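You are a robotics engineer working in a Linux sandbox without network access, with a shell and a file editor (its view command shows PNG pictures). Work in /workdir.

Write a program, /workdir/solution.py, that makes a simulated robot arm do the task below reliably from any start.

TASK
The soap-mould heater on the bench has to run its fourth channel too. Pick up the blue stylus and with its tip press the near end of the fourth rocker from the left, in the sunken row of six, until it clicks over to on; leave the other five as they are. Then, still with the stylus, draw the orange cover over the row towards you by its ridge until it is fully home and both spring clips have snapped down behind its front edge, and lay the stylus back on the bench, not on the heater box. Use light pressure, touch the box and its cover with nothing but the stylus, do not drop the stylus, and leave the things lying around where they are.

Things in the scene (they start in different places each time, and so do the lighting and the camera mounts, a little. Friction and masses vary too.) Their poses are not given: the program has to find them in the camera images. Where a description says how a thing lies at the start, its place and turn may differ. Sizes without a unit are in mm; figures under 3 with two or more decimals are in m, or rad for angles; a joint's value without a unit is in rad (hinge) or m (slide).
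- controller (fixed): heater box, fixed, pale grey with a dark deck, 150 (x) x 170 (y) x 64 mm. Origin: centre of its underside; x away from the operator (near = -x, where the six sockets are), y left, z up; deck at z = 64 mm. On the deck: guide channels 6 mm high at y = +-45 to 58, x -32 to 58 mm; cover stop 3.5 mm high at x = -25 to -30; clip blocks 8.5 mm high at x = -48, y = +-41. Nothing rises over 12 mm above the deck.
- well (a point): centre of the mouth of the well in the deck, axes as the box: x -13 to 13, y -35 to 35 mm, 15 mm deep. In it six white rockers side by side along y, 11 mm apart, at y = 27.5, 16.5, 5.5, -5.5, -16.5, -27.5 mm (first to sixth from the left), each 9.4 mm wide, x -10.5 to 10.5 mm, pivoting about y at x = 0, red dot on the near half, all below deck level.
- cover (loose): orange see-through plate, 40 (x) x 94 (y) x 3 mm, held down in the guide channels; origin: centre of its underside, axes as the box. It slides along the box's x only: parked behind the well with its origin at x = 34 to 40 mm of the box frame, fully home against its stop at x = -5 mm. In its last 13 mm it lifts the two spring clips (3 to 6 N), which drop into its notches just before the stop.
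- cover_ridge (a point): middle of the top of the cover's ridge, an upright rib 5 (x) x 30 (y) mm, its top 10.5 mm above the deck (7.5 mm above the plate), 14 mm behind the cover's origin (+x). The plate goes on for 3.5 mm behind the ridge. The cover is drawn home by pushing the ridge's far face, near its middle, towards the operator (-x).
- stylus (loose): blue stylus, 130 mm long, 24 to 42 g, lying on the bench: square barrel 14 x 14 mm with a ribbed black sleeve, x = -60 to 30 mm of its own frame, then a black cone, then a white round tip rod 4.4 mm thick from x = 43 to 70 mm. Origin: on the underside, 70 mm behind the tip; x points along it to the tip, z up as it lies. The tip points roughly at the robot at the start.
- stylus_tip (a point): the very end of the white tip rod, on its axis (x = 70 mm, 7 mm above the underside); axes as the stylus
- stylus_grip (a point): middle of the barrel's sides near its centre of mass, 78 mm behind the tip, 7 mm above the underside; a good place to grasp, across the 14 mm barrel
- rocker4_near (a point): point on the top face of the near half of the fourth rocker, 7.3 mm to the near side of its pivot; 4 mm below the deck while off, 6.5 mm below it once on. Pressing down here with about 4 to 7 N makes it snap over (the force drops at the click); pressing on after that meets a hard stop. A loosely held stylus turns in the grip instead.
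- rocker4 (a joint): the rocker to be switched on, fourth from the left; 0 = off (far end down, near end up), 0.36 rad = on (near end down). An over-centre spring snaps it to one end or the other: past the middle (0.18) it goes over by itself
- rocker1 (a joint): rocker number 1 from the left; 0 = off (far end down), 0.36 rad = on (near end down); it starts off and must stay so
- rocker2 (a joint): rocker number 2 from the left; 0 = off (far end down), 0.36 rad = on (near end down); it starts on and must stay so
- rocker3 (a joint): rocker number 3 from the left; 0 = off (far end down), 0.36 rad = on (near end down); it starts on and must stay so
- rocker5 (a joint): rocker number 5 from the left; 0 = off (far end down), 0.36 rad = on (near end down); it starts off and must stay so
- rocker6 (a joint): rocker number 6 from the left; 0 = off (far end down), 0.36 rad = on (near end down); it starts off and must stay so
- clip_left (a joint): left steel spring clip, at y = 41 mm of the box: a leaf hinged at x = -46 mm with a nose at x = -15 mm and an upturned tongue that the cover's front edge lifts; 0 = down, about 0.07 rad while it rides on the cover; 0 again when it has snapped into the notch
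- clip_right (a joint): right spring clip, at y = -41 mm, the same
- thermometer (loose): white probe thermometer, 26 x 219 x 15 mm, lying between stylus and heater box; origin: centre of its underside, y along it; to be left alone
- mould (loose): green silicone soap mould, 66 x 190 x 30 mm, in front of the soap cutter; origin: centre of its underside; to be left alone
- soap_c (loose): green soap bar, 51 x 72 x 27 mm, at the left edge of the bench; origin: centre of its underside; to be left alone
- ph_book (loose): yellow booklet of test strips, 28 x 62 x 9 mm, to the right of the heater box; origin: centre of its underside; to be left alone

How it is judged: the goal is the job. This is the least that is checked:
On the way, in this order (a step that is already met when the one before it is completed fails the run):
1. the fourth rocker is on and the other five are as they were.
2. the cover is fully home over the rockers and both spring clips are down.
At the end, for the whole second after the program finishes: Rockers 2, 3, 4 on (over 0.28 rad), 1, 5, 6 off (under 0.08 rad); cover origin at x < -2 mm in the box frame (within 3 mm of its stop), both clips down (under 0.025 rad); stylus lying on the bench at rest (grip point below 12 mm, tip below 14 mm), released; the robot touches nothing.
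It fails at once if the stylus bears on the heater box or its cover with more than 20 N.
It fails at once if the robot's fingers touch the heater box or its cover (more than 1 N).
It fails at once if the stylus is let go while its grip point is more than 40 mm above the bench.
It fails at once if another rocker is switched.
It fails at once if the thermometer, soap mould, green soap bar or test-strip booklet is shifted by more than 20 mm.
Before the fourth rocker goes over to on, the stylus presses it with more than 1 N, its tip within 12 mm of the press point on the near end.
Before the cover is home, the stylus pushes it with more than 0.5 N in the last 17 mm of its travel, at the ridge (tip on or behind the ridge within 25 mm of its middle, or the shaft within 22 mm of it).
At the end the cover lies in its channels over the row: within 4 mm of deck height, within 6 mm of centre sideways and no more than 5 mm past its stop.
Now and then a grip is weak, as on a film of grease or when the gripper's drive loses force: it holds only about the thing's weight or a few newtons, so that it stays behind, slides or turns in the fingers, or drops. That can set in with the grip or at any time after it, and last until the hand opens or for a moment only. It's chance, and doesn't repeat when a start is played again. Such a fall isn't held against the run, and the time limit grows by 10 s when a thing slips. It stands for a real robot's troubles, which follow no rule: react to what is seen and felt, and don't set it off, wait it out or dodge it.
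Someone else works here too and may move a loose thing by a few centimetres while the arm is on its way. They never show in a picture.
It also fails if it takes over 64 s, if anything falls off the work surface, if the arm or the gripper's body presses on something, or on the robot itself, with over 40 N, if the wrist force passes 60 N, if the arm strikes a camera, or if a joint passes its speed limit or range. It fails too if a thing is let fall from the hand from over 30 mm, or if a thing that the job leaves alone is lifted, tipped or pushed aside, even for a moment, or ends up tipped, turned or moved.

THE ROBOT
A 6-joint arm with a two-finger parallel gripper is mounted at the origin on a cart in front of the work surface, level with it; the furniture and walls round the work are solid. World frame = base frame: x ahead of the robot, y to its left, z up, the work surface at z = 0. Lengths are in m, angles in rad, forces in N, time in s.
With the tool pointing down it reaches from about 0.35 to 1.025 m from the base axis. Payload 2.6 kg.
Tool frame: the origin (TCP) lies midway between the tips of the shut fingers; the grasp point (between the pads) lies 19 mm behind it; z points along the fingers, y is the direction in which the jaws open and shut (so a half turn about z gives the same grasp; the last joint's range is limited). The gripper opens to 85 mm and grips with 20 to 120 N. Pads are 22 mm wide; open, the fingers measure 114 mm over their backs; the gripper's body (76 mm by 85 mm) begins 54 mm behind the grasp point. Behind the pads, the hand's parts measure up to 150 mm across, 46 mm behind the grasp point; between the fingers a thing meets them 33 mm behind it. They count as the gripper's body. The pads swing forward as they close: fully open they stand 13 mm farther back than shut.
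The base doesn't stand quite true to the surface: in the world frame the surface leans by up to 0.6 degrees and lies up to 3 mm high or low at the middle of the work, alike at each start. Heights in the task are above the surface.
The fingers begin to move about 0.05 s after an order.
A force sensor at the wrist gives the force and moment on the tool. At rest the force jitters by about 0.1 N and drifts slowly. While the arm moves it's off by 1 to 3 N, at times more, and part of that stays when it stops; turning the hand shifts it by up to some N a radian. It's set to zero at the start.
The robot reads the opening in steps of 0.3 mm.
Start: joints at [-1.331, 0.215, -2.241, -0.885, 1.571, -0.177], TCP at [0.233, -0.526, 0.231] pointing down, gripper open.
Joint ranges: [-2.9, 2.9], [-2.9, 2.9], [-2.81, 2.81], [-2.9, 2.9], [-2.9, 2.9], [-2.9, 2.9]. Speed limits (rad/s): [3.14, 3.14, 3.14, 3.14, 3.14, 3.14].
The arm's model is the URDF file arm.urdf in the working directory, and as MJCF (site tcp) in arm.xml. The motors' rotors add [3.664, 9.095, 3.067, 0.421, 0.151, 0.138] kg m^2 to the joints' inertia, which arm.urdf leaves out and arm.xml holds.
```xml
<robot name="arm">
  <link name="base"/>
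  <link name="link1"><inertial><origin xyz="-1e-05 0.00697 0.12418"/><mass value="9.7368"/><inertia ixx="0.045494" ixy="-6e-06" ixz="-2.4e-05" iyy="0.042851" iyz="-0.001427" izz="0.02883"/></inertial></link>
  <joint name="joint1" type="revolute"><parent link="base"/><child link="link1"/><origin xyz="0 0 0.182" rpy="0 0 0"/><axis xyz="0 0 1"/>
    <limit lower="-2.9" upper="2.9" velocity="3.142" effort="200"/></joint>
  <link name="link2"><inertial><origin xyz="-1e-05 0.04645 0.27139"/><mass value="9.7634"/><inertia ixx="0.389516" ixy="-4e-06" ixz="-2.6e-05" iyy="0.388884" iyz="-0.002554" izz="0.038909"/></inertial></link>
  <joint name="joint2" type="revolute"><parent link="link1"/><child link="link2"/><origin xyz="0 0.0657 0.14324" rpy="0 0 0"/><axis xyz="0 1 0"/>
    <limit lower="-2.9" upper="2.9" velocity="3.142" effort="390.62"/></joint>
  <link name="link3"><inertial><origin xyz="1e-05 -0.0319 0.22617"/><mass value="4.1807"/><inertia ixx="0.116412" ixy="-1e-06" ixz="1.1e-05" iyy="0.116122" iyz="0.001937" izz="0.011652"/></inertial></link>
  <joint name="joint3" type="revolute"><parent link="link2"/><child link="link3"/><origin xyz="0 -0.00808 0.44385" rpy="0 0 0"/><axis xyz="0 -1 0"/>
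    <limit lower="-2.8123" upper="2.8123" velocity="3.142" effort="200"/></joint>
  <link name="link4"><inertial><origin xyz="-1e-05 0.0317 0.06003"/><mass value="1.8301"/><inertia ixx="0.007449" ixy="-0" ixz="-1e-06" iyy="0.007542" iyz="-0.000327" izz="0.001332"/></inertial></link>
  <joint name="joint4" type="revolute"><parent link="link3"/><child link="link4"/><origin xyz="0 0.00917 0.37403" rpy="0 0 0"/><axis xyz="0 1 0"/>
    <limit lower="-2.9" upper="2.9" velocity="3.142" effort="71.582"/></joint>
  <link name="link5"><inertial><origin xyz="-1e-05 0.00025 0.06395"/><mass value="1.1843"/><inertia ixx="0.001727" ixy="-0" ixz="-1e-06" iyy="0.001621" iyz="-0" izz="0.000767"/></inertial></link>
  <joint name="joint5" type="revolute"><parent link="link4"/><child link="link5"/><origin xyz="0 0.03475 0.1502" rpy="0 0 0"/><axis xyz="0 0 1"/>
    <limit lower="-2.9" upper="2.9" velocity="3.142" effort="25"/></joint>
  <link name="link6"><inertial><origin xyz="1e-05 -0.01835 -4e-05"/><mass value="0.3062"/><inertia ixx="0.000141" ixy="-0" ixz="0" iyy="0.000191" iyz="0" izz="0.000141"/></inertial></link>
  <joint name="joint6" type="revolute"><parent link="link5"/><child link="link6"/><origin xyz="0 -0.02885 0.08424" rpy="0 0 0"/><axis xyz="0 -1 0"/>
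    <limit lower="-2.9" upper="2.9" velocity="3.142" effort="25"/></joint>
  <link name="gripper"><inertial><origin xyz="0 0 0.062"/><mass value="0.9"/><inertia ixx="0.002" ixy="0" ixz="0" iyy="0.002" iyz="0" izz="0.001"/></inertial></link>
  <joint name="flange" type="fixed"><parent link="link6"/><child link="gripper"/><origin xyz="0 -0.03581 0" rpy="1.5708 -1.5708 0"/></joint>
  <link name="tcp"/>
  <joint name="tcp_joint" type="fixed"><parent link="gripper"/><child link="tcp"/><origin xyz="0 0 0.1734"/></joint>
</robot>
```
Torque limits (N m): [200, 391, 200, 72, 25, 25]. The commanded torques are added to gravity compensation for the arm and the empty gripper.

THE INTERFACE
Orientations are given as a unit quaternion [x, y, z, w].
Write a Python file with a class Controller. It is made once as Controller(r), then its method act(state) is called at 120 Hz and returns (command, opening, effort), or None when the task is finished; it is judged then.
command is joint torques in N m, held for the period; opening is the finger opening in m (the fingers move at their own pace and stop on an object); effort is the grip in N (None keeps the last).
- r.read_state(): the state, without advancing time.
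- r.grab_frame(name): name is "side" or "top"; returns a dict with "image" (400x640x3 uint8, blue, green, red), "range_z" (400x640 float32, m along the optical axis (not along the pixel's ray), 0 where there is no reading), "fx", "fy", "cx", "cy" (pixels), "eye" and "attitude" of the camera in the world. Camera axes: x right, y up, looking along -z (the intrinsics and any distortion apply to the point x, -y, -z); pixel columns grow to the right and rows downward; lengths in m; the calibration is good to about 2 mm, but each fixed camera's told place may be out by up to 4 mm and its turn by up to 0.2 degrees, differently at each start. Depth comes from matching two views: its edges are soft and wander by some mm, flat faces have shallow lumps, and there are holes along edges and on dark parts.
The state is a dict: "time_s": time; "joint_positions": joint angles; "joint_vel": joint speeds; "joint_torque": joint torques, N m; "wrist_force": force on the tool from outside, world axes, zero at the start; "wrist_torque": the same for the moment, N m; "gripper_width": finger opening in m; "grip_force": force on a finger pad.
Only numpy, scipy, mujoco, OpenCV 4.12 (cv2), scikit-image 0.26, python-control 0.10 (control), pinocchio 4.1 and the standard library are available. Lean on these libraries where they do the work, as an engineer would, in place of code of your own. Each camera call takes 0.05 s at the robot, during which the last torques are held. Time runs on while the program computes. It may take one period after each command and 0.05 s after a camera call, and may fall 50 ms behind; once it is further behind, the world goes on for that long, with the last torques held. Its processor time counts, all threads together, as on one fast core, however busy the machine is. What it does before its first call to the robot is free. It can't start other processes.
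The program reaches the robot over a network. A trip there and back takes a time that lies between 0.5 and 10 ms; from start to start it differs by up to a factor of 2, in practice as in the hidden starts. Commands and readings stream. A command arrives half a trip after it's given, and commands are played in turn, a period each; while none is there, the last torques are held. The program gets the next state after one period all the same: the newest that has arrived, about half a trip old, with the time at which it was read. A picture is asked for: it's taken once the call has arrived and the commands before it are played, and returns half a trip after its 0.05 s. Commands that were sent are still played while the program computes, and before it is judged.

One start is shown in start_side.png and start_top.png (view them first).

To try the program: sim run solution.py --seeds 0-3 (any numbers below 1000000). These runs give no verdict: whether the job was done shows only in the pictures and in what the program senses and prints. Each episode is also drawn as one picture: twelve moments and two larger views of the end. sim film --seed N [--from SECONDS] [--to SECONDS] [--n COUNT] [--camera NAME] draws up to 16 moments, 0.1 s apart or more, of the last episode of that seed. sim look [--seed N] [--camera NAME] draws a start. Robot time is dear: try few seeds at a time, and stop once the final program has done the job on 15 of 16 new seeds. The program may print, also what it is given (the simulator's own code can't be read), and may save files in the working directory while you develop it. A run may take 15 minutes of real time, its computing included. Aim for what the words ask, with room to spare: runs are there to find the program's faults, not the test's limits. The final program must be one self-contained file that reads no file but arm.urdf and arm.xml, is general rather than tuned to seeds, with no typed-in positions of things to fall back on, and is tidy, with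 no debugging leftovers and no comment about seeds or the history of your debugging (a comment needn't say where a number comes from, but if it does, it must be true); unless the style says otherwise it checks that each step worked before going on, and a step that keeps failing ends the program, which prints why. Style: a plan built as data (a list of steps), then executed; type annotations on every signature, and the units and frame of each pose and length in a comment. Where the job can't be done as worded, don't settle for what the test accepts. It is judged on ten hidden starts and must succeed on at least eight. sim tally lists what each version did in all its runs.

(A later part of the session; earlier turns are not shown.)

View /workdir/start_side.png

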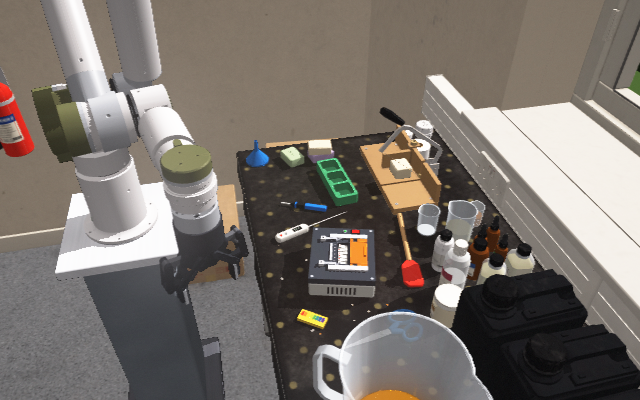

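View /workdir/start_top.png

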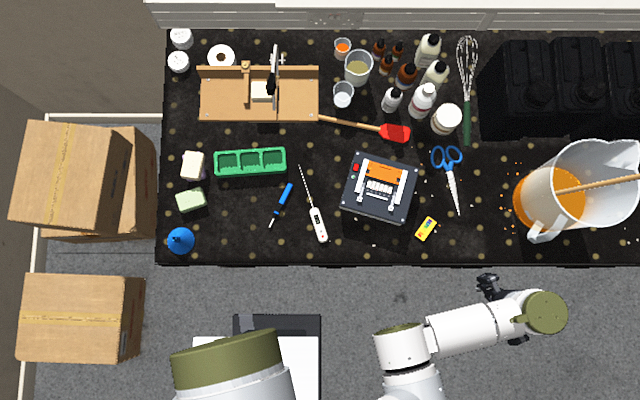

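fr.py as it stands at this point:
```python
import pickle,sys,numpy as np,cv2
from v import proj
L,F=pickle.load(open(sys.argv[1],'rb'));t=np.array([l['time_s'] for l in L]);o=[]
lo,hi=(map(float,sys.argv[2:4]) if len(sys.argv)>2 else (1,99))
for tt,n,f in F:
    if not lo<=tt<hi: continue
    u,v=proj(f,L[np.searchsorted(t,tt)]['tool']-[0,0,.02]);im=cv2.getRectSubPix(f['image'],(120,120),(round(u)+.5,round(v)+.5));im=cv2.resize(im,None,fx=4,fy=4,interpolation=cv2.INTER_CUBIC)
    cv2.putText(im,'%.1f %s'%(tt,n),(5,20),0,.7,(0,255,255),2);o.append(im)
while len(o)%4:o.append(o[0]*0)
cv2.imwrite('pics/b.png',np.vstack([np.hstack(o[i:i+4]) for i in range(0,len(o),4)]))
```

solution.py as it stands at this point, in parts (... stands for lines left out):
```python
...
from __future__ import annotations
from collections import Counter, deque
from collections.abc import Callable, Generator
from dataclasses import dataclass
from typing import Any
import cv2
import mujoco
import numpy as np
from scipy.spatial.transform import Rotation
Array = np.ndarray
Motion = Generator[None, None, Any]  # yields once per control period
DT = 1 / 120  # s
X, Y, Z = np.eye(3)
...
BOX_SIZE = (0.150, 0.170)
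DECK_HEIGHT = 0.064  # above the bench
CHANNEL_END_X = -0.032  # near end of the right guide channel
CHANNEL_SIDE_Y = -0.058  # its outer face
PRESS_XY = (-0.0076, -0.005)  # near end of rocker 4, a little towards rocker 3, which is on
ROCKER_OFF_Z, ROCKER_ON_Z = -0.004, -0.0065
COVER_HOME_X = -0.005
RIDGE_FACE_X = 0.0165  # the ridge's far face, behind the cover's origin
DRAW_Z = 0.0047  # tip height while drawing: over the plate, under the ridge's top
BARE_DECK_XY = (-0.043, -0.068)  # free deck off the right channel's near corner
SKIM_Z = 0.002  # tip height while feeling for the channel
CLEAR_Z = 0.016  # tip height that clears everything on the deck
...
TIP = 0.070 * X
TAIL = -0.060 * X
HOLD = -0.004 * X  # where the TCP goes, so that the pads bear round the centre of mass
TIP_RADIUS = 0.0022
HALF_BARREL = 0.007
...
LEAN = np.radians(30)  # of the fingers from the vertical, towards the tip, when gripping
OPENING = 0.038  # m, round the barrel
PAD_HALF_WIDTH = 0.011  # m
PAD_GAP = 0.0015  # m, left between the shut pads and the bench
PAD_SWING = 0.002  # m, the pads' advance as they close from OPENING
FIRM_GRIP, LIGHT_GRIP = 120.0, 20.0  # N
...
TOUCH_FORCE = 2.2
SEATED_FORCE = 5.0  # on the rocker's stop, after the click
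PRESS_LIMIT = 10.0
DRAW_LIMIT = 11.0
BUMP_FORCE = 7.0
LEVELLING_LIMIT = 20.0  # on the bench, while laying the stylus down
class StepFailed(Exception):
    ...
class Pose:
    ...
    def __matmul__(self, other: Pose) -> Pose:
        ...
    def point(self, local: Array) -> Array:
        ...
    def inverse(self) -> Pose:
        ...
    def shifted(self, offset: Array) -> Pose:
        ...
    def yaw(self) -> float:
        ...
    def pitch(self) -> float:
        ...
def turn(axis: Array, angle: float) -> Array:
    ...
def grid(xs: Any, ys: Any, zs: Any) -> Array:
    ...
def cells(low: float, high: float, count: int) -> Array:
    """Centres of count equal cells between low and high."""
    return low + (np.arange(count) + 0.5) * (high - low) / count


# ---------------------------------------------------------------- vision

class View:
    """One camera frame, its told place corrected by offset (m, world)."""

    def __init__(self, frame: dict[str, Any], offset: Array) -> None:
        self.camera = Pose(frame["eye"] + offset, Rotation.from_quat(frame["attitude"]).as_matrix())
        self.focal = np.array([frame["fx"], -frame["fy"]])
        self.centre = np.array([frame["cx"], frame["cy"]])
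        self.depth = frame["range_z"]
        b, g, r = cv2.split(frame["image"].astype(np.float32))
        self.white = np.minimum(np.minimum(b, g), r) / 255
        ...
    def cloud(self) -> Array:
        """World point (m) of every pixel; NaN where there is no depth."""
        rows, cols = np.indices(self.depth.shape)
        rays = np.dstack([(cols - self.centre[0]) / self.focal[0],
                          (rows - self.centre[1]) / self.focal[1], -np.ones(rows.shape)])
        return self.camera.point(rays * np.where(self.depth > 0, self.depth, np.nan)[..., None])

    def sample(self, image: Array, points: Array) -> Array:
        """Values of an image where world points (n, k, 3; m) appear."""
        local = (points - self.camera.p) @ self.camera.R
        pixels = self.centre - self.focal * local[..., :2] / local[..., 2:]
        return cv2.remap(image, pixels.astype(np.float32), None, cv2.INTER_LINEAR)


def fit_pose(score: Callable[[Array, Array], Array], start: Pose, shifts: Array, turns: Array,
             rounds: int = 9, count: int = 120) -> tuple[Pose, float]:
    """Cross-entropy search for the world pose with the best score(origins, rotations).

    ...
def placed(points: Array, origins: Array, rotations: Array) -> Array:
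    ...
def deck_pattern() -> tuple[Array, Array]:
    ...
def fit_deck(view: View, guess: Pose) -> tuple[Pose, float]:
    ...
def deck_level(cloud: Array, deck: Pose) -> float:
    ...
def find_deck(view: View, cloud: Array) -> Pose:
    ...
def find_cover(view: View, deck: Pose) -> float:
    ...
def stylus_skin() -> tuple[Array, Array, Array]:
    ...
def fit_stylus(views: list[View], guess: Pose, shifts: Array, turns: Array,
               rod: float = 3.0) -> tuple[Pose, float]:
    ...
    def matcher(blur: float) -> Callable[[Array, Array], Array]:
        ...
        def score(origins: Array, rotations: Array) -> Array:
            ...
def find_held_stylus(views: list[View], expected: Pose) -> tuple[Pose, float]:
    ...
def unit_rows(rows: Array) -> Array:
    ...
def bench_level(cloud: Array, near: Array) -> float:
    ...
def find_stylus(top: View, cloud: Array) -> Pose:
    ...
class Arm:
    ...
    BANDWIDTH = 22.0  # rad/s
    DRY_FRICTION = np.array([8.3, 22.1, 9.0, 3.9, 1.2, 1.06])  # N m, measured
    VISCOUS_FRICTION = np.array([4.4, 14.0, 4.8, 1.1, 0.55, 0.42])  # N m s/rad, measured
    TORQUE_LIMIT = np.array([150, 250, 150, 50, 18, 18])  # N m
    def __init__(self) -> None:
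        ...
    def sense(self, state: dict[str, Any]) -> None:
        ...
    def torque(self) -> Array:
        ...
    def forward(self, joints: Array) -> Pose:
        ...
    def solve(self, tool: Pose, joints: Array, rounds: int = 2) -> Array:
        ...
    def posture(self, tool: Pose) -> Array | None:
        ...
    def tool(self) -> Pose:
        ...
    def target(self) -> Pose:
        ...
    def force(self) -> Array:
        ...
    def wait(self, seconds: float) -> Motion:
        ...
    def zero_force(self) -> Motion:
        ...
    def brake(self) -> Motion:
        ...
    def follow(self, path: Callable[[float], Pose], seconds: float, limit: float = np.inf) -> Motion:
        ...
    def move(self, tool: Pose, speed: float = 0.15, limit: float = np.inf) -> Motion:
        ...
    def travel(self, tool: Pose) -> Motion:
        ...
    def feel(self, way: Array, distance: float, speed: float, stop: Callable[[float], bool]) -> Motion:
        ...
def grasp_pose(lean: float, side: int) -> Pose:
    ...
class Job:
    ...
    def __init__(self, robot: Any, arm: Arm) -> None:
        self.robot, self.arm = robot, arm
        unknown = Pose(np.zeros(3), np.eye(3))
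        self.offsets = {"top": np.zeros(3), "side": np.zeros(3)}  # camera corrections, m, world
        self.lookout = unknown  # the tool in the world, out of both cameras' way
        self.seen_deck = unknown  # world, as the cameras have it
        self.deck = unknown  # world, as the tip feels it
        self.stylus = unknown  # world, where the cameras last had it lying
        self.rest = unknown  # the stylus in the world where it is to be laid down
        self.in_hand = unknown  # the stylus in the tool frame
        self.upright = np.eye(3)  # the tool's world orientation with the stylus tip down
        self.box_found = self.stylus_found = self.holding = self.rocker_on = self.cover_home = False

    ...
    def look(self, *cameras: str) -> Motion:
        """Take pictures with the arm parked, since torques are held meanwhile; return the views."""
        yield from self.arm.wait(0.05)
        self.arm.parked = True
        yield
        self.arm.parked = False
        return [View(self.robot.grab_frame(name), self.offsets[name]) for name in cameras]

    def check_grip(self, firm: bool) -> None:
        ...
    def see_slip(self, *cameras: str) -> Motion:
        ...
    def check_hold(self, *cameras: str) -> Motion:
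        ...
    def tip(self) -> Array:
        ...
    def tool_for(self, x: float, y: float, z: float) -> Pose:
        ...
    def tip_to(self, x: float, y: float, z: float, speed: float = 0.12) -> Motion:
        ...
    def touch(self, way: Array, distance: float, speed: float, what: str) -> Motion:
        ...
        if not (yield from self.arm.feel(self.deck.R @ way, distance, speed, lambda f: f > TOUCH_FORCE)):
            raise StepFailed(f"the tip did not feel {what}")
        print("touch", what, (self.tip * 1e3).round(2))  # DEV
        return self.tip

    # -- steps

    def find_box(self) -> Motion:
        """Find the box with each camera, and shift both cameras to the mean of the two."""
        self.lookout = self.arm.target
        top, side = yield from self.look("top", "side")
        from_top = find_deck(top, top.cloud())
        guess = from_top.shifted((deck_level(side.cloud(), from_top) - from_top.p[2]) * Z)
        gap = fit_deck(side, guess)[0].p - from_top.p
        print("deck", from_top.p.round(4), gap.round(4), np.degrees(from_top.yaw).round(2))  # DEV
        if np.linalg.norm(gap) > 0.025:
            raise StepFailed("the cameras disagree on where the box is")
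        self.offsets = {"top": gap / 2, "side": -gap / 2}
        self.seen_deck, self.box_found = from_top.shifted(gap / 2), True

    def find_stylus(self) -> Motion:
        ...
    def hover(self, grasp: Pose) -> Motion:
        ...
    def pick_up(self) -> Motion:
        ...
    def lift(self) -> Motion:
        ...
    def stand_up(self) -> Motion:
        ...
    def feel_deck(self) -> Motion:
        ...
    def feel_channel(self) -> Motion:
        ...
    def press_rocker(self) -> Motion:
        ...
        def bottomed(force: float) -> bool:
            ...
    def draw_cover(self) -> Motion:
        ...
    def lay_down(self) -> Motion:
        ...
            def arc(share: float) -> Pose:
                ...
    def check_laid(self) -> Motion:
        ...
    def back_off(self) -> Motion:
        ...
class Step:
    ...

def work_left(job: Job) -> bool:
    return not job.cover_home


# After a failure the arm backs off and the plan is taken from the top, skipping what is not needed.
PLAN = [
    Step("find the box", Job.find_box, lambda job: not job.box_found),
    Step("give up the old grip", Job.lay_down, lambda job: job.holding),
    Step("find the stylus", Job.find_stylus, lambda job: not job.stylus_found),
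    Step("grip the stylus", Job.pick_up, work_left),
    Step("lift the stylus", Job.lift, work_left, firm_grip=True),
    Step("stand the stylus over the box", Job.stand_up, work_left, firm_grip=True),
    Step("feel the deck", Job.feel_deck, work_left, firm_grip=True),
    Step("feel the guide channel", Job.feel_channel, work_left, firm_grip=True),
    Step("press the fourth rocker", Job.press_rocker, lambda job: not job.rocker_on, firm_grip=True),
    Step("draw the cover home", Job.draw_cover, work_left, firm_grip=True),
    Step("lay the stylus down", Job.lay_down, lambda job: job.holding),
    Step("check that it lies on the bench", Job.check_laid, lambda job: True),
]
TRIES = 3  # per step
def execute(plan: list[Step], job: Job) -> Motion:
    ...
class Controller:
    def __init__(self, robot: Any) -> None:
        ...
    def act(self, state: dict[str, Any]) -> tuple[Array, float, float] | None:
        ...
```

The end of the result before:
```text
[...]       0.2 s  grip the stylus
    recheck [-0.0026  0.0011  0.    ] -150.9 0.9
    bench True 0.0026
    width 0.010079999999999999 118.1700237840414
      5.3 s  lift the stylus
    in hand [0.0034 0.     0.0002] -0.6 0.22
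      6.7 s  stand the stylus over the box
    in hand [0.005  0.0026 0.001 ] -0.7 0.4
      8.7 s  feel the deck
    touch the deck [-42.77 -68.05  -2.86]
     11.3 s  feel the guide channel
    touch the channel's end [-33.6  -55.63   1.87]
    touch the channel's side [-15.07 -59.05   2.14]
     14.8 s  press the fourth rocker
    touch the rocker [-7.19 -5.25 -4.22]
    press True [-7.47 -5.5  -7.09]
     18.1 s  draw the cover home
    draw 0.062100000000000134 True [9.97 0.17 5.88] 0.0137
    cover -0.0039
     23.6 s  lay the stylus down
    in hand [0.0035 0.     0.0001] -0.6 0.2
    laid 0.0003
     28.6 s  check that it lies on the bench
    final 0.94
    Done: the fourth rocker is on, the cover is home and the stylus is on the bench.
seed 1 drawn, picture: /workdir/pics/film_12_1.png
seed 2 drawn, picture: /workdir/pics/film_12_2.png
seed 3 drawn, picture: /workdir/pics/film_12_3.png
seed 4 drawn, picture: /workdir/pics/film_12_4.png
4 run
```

```bash
cd /workdir; python fr.py data/log_641106489.pkl 1 18
```

View /workdir/pics/b.png

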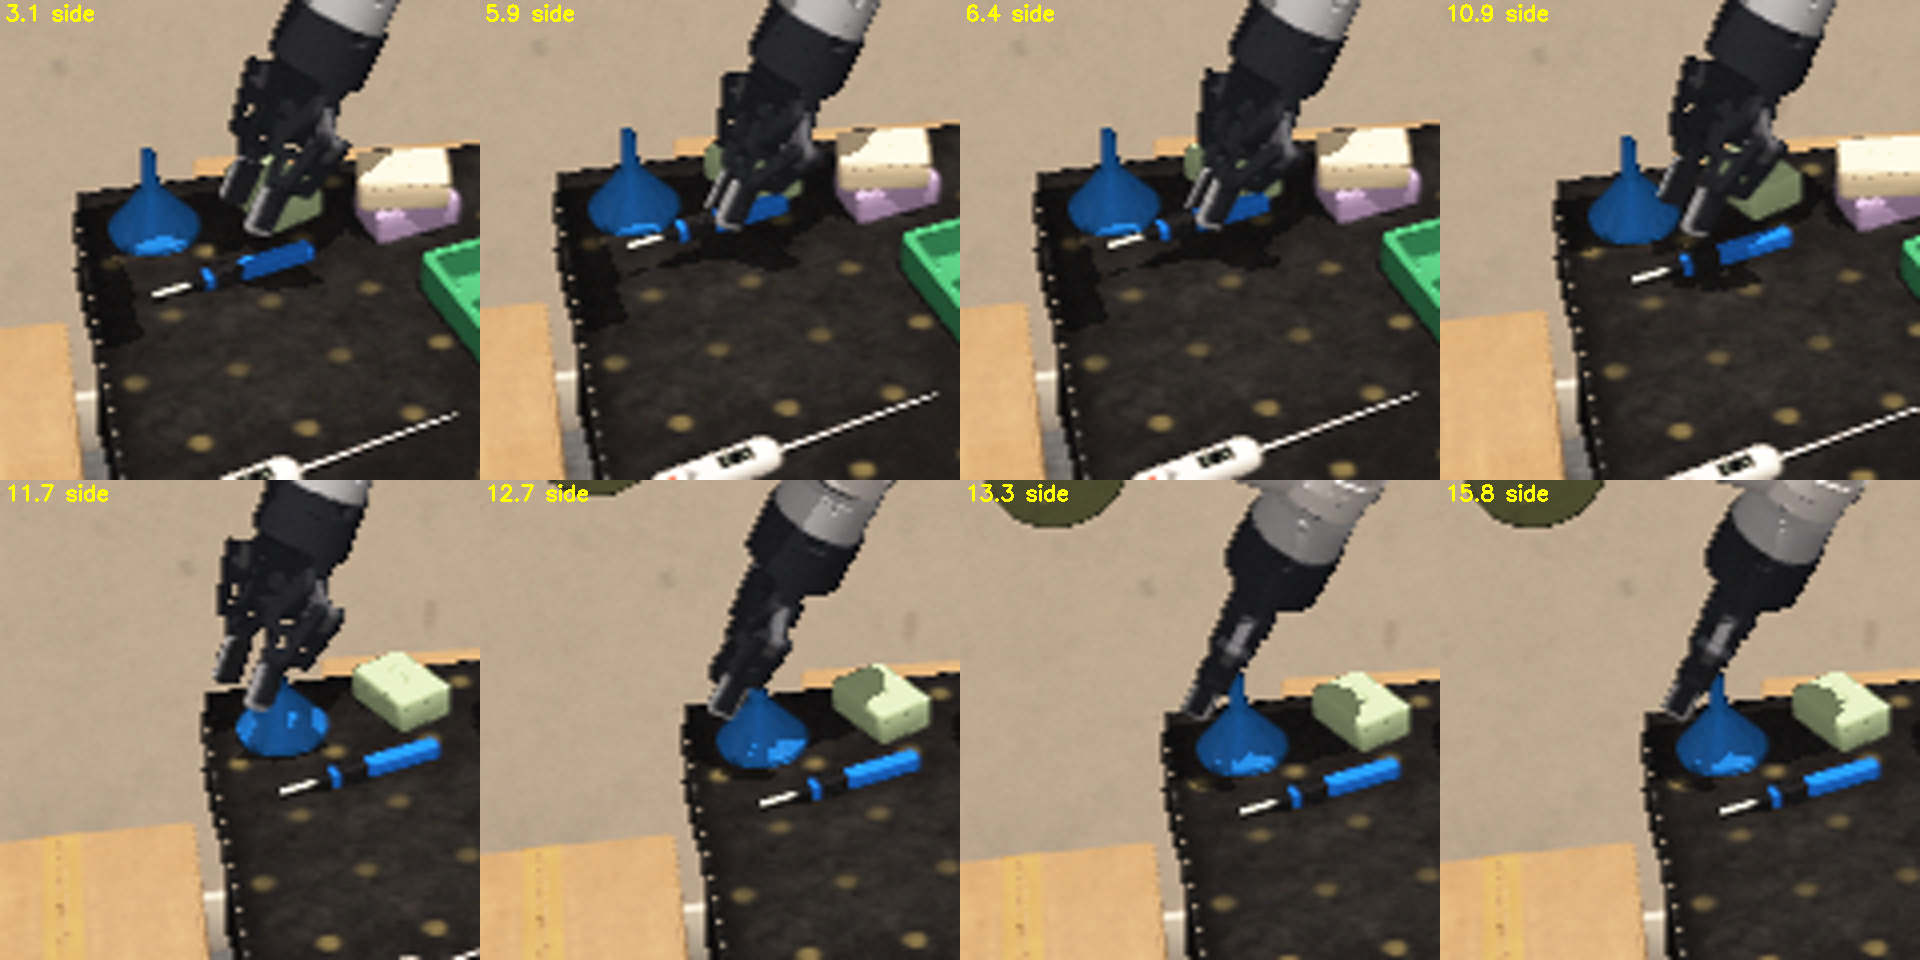

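```bash
cd /workdir; cat > ed.py <<'E'
s=open('solution.py').read()
def rep(a,b):
    global s
    assert s.count(a)==1,(s.count(a),a)
    s=s.replace(a,b)
rep('''    """One camera frame, its told place corrected by offset (m, world)."""

    def __init__(self, frame: dict[str, Any], offset: Array) -> None:
        self.camera = Pose(frame["eye"] + offset, Rotation''','''    """One camera frame, as maps of the colours that matter."""

    def __init__(self, frame: dict[str, Any]) -> None:
        self.camera = Pose(frame["eye"], Rotation''')
rep('''    def sample(self, image: Array, points: Array) -> Array:
        """Values of an image where world points (n, k, 3; m) appear."""
        local = (points - self.camera.p) @ self.camera.R
        pixels = self.centre - self.focal * local[..., :2] / local[..., 2:]
        return cv2.remap(image, pixels.astype(np.float32), None, cv2.INTER_LINEAR)
''','''    def project(self, points: Array) -> Array:
        """Pixel (column, row) of world points (..., 3; m)."""
        local = (points - self.camera.p) @ self.camera.R
        return self.centre - self.focal * local[..., :2] / local[..., 2:]

    def sample(self, image: Array, points: Array) -> Array:
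        """Values of an image where world points (n, k, 3; m) appear."""
        return cv2.remap(image, self.project(points).astype(np.float32), None, cv2.INTER_LINEAR)

    def other_blue(self, stylus: Pose) -> Array:
        """Mask of the blue things in the picture, apart from a stylus at that world pose."""
        mask = (self.blue > 0.3).astype(np.uint8)
        tail, tip = self.project(stylus.point([TAIL, TIP])).round().astype(int)
        cv2.line(mask, tail, tip, 0, thickness=16)
        return cv2.dilate(mask, np.ones((3, 3), np.uint8)) > 0
''')
rep('''        self.offsets = {"top": np.zeros(3), "side": np.zeros(3)}  # camera corrections, m, world
''','''        self.offsets: dict[str, Array] = {}  # corrections to the cameras' told places, m, world
        self.clutter: dict[str, Array] = {}  # per camera, the pixels of other blue things
''')
rep('''        return [View(self.robot.grab_frame(name), self.offsets[name]) for name in cameras]
''','''        views = [View(self.robot.grab_frame(name)) for name in cameras]
        if self.surveyed:
            for name, view in zip(cameras, views):
                view.camera = view.camera.shifted(self.offsets[name])
                view.blue[self.clutter[name]] = 0
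        return views
''')
rep('''    def find_box(self) -> Motion:
        """Find the box with each camera, and shift both cameras to the mean of the two."""''','''    def survey(self) -> Motion:
        """Find the box and the stylus, and shift the cameras so that they agree on the box."""''')
rep("from_top = find_deck(top, top.cloud())","cloud = top.cloud()\n        from_top = find_deck(top, cloud)")
rep('''        self.seen_deck, self.box_found = from_top.shifted(gap / 2), True
''','''        stylus = find_stylus(top, cloud)
        self.clutter = {"top": top.other_blue(stylus), "side": side.other_blue(stylus.shifted(gap))}
        self.seen_deck, self.stylus = from_top.shifted(gap / 2), stylus.shifted(gap / 2)
        self.surveyed = self.stylus_found = True
''')
rep('Step("find the box", Job.find_box, lambda job: not job.box_found)','Step("find the box and the stylus", Job.survey, lambda job: not job.surveyed)')
rep("self.box_found = self.st","self.surveyed = self.st")
open('solution.py','w').write(s)
E
python ed.py; cat > th.py <<'E'
import pickle,glob,sys
from solution import *
arm=Arm();ih=grasp_pose(LEAN,1).inverse();rng=np.random.default_rng(1)
for fn in sorted(glob.glob('data/log_*')):
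    L,F=pickle.load(open(fn,'rb'));t=np.array([l['time_s'] for l in L]);print(fn)
    top,side=View(F[0][2]),View(F[1][2]);c=top.cloud();a=find_deck(top,c);gap=fit_deck(side,a.shifted((deck_level(side.cloud(),a)-a.p[2])*Z))[0].p-a.p;st=find_stylus(top,c)
    off={'top':gap/2,'side':-gap/2};cl={'top':top.other_blue(st),'side':side.other_blue(st.shifted(gap))}
    for tt in sorted({x[0] for x in F}):
        l=L[np.searchsorted(t,tt)]
        if l['grip_force']<50: continue
        V=[]
        for t2,n,f in F:
            if t2==tt:v=View(f);v.camera=v.camera.shifted(off[n]);v.blue[cl[n]]=0;V.append(v)
        held=arm.forward(l['joint_positions'])@ih;o=''
        for sl,pi in((0,0),(.03,.3),(-.02,-1.),(.04,1.4)):
            e=held@Pose(np.array([sl,0,0]),turn(Y,pi)).inverse()
            s,m=find_held_stylus(V,e);d=held.inverse()@s;o+=' | %s %5.1f %.2f'%((d.p*1e3).round(0),np.degrees(d.pitch),m)
        print(' %.1f'%tt,len(V),'up' if held.R[2,0]<-.5 else '  ',o)
E
python th.py
```

```text
data/log_463443159.pkl
 6.0 1     | [-1. -0. -0.]  -1.6 0.39 | [-0. -0. -0.]  -1.7 0.39 | [-0. -0. -0.]  -1.6 0.39 | [-1. -0. -0.]  -1.3 0.39
 7.6 2 up  | [ 4. -1.  2.]  -1.9 0.37 | [ 4. -1.  2.]  -2.2 0.37 | [ 5. -1.  2.]  -2.5 0.37 | [ 4. -1.  2.]  -1.8 0.37
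 20.2 1 up  | [8. 0. 6.]  -1.4 0.58 | [ 8. -0.  6.]  -1.4 0.58 | [8. 0. 6.]  -1.4 0.58 | [8. 0. 6.]  -1.3 0.58
 26.3 1 up  | [11.  0.  9.]  -1.6 0.58 | [11.  0.  9.]  -1.4 0.58 | [11.  0.  9.]  -1.5 0.58 | [ 7. -0.  5.]  -1.3 0.57
 28.1 1     | [ 0. -0. -0.]  -1.7 0.38 | [ 0. -0. -0.]  -1.8 0.38 | [ 0.  0. -0.]  -1.7 0.38 | [ 0.  0. -0.]  -1.9 0.38
data/log_641080592.pkl
 5.9 1     | [3. 0. 0.]  -0.6 0.22 | [ 4. -0.  0.]  -0.9 0.22 | [ 3. -0.  0.]  -0.8 0.22 | [3. 0. 0.]  -0.6 0.22
 8.7 2 up  | [5. 3. 1.]  -0.7 0.40 | [5. 3. 1.]  -0.7 0.40 | [5. 3. 1.]  -0.6 0.40 | [5. 3. 1.]  -0.8 0.40
 18.2 1 up  | [ 12.   0. -21.]  16.4 0.47 | [  4.   0. -31.]  25.9 0.48 | [  5.   0. -30.]  25.9 0.48 | [  4.  -0. -30.]  25.9 0.48
 23.6 1 up  | [ -8.   0. -13.]  -2.3 0.54 | [ -8.   0. -12.]  -2.3 0.54 | [ -8.   0. -12.]  -2.4 0.54 | [ -8.   0. -12.]  -2.3 0.54
 25.8 1     | [4. 0. 0.]  -0.6 0.20 | [4. 0. 0.]  -0.8 0.20 | [4. 0. 0.]  -0.7 0.20 | [4. 0. 0.]  -1.1 0.20
data/log_641080650.pkl
 6.8 1     | [0. 0. 5.]  -0.1 0.31 | [0. 0. 5.]  -0.2 0.31 | [1. 0. 5.]  -0.1 0.31 | [ 1. -0.  5.]  -0.3 0.31
 7.2 1     | [ 1. -0.  5.]  -0.2 0.30 | [ 1. -0.  5.]  -0.2 0.30 | [1. 0. 5.]  -0.2 0.30 | [1. 0. 5.]  -0.2 0.30
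 15.1 1     | [8. 0. 5.]  -0.3 0.31 | [9. 0. 5.]  -0.2 0.31 | [9. 0. 5.]  -0.3 0.31 | [8. 0. 4.]  -0.3 0.31
 15.5 1     | [ 9. -0.  5.]  -1.1 0.31 | [ 9. -0.  5.]  -1.0 0.31 | [ 9. -0.  5.]  -1.1 0.31 | [ 9. -0.  5.]  -0.9 0.31
 23.8 1     | [1. 0. 5.]  -0.3 0.34 | [1. 0. 5.]  -0.0 0.34 | [1. 0. 5.]  -0.2 0.34 | [1. 0. 5.]  -0.2 0.34
data/log_641106489.pkl
 5.9 1     | [ 1.  0. -1.]  -1.1 0.35 | [ 1.  0. -2.]  -0.9 0.35 | [ 1.  0. -1.]  -1.0 0.35 | [ 1.  0. -1.]  -1.3 0.35
 6.4 1     | [ 1. -0. -2.]  -1.3 0.35 | [ 1. -0. -2.]  -1.3 0.35 | [ 1. -0. -2.]  -1.4 0.35 | [ 1. -0. -2.]  -1.3 0.35
data/log_641110287.pkl
 6.7 1     | [-1. -0. -1.]  -0.1 0.42 | [-1. -0. -1.]  -0.2 0.42 | [-1.  0. -1.]  -0.0 0.42 | [-0.  0. -1.]   0.0 0.42
 7.1 1     | [ 0. -0. -1.]   0.0 0.42 | [ 0. -0. -1.]   0.0 0.42 | [ 0.  0. -1.]  -0.1 0.42 | [-0.  0. -1.]  -0.0 0.42
 16.2 1     | [-0.  0. -1.]   0.1 0.45 | [-1.  0. -1.]   0.0 0.45 | [-1.  0. -1.]   0.1 0.45 | [-1.  0. -1.]  -0.0 0.45
 25.8 1     | [-1.  0. -1.]  -0.1 0.47 | [-1.  0. -1.]  -0.3 0.47 | [-1.  0. -1.]  -0.2 0.47 | [-1.  0. -1.]  -0.2 0.47
```

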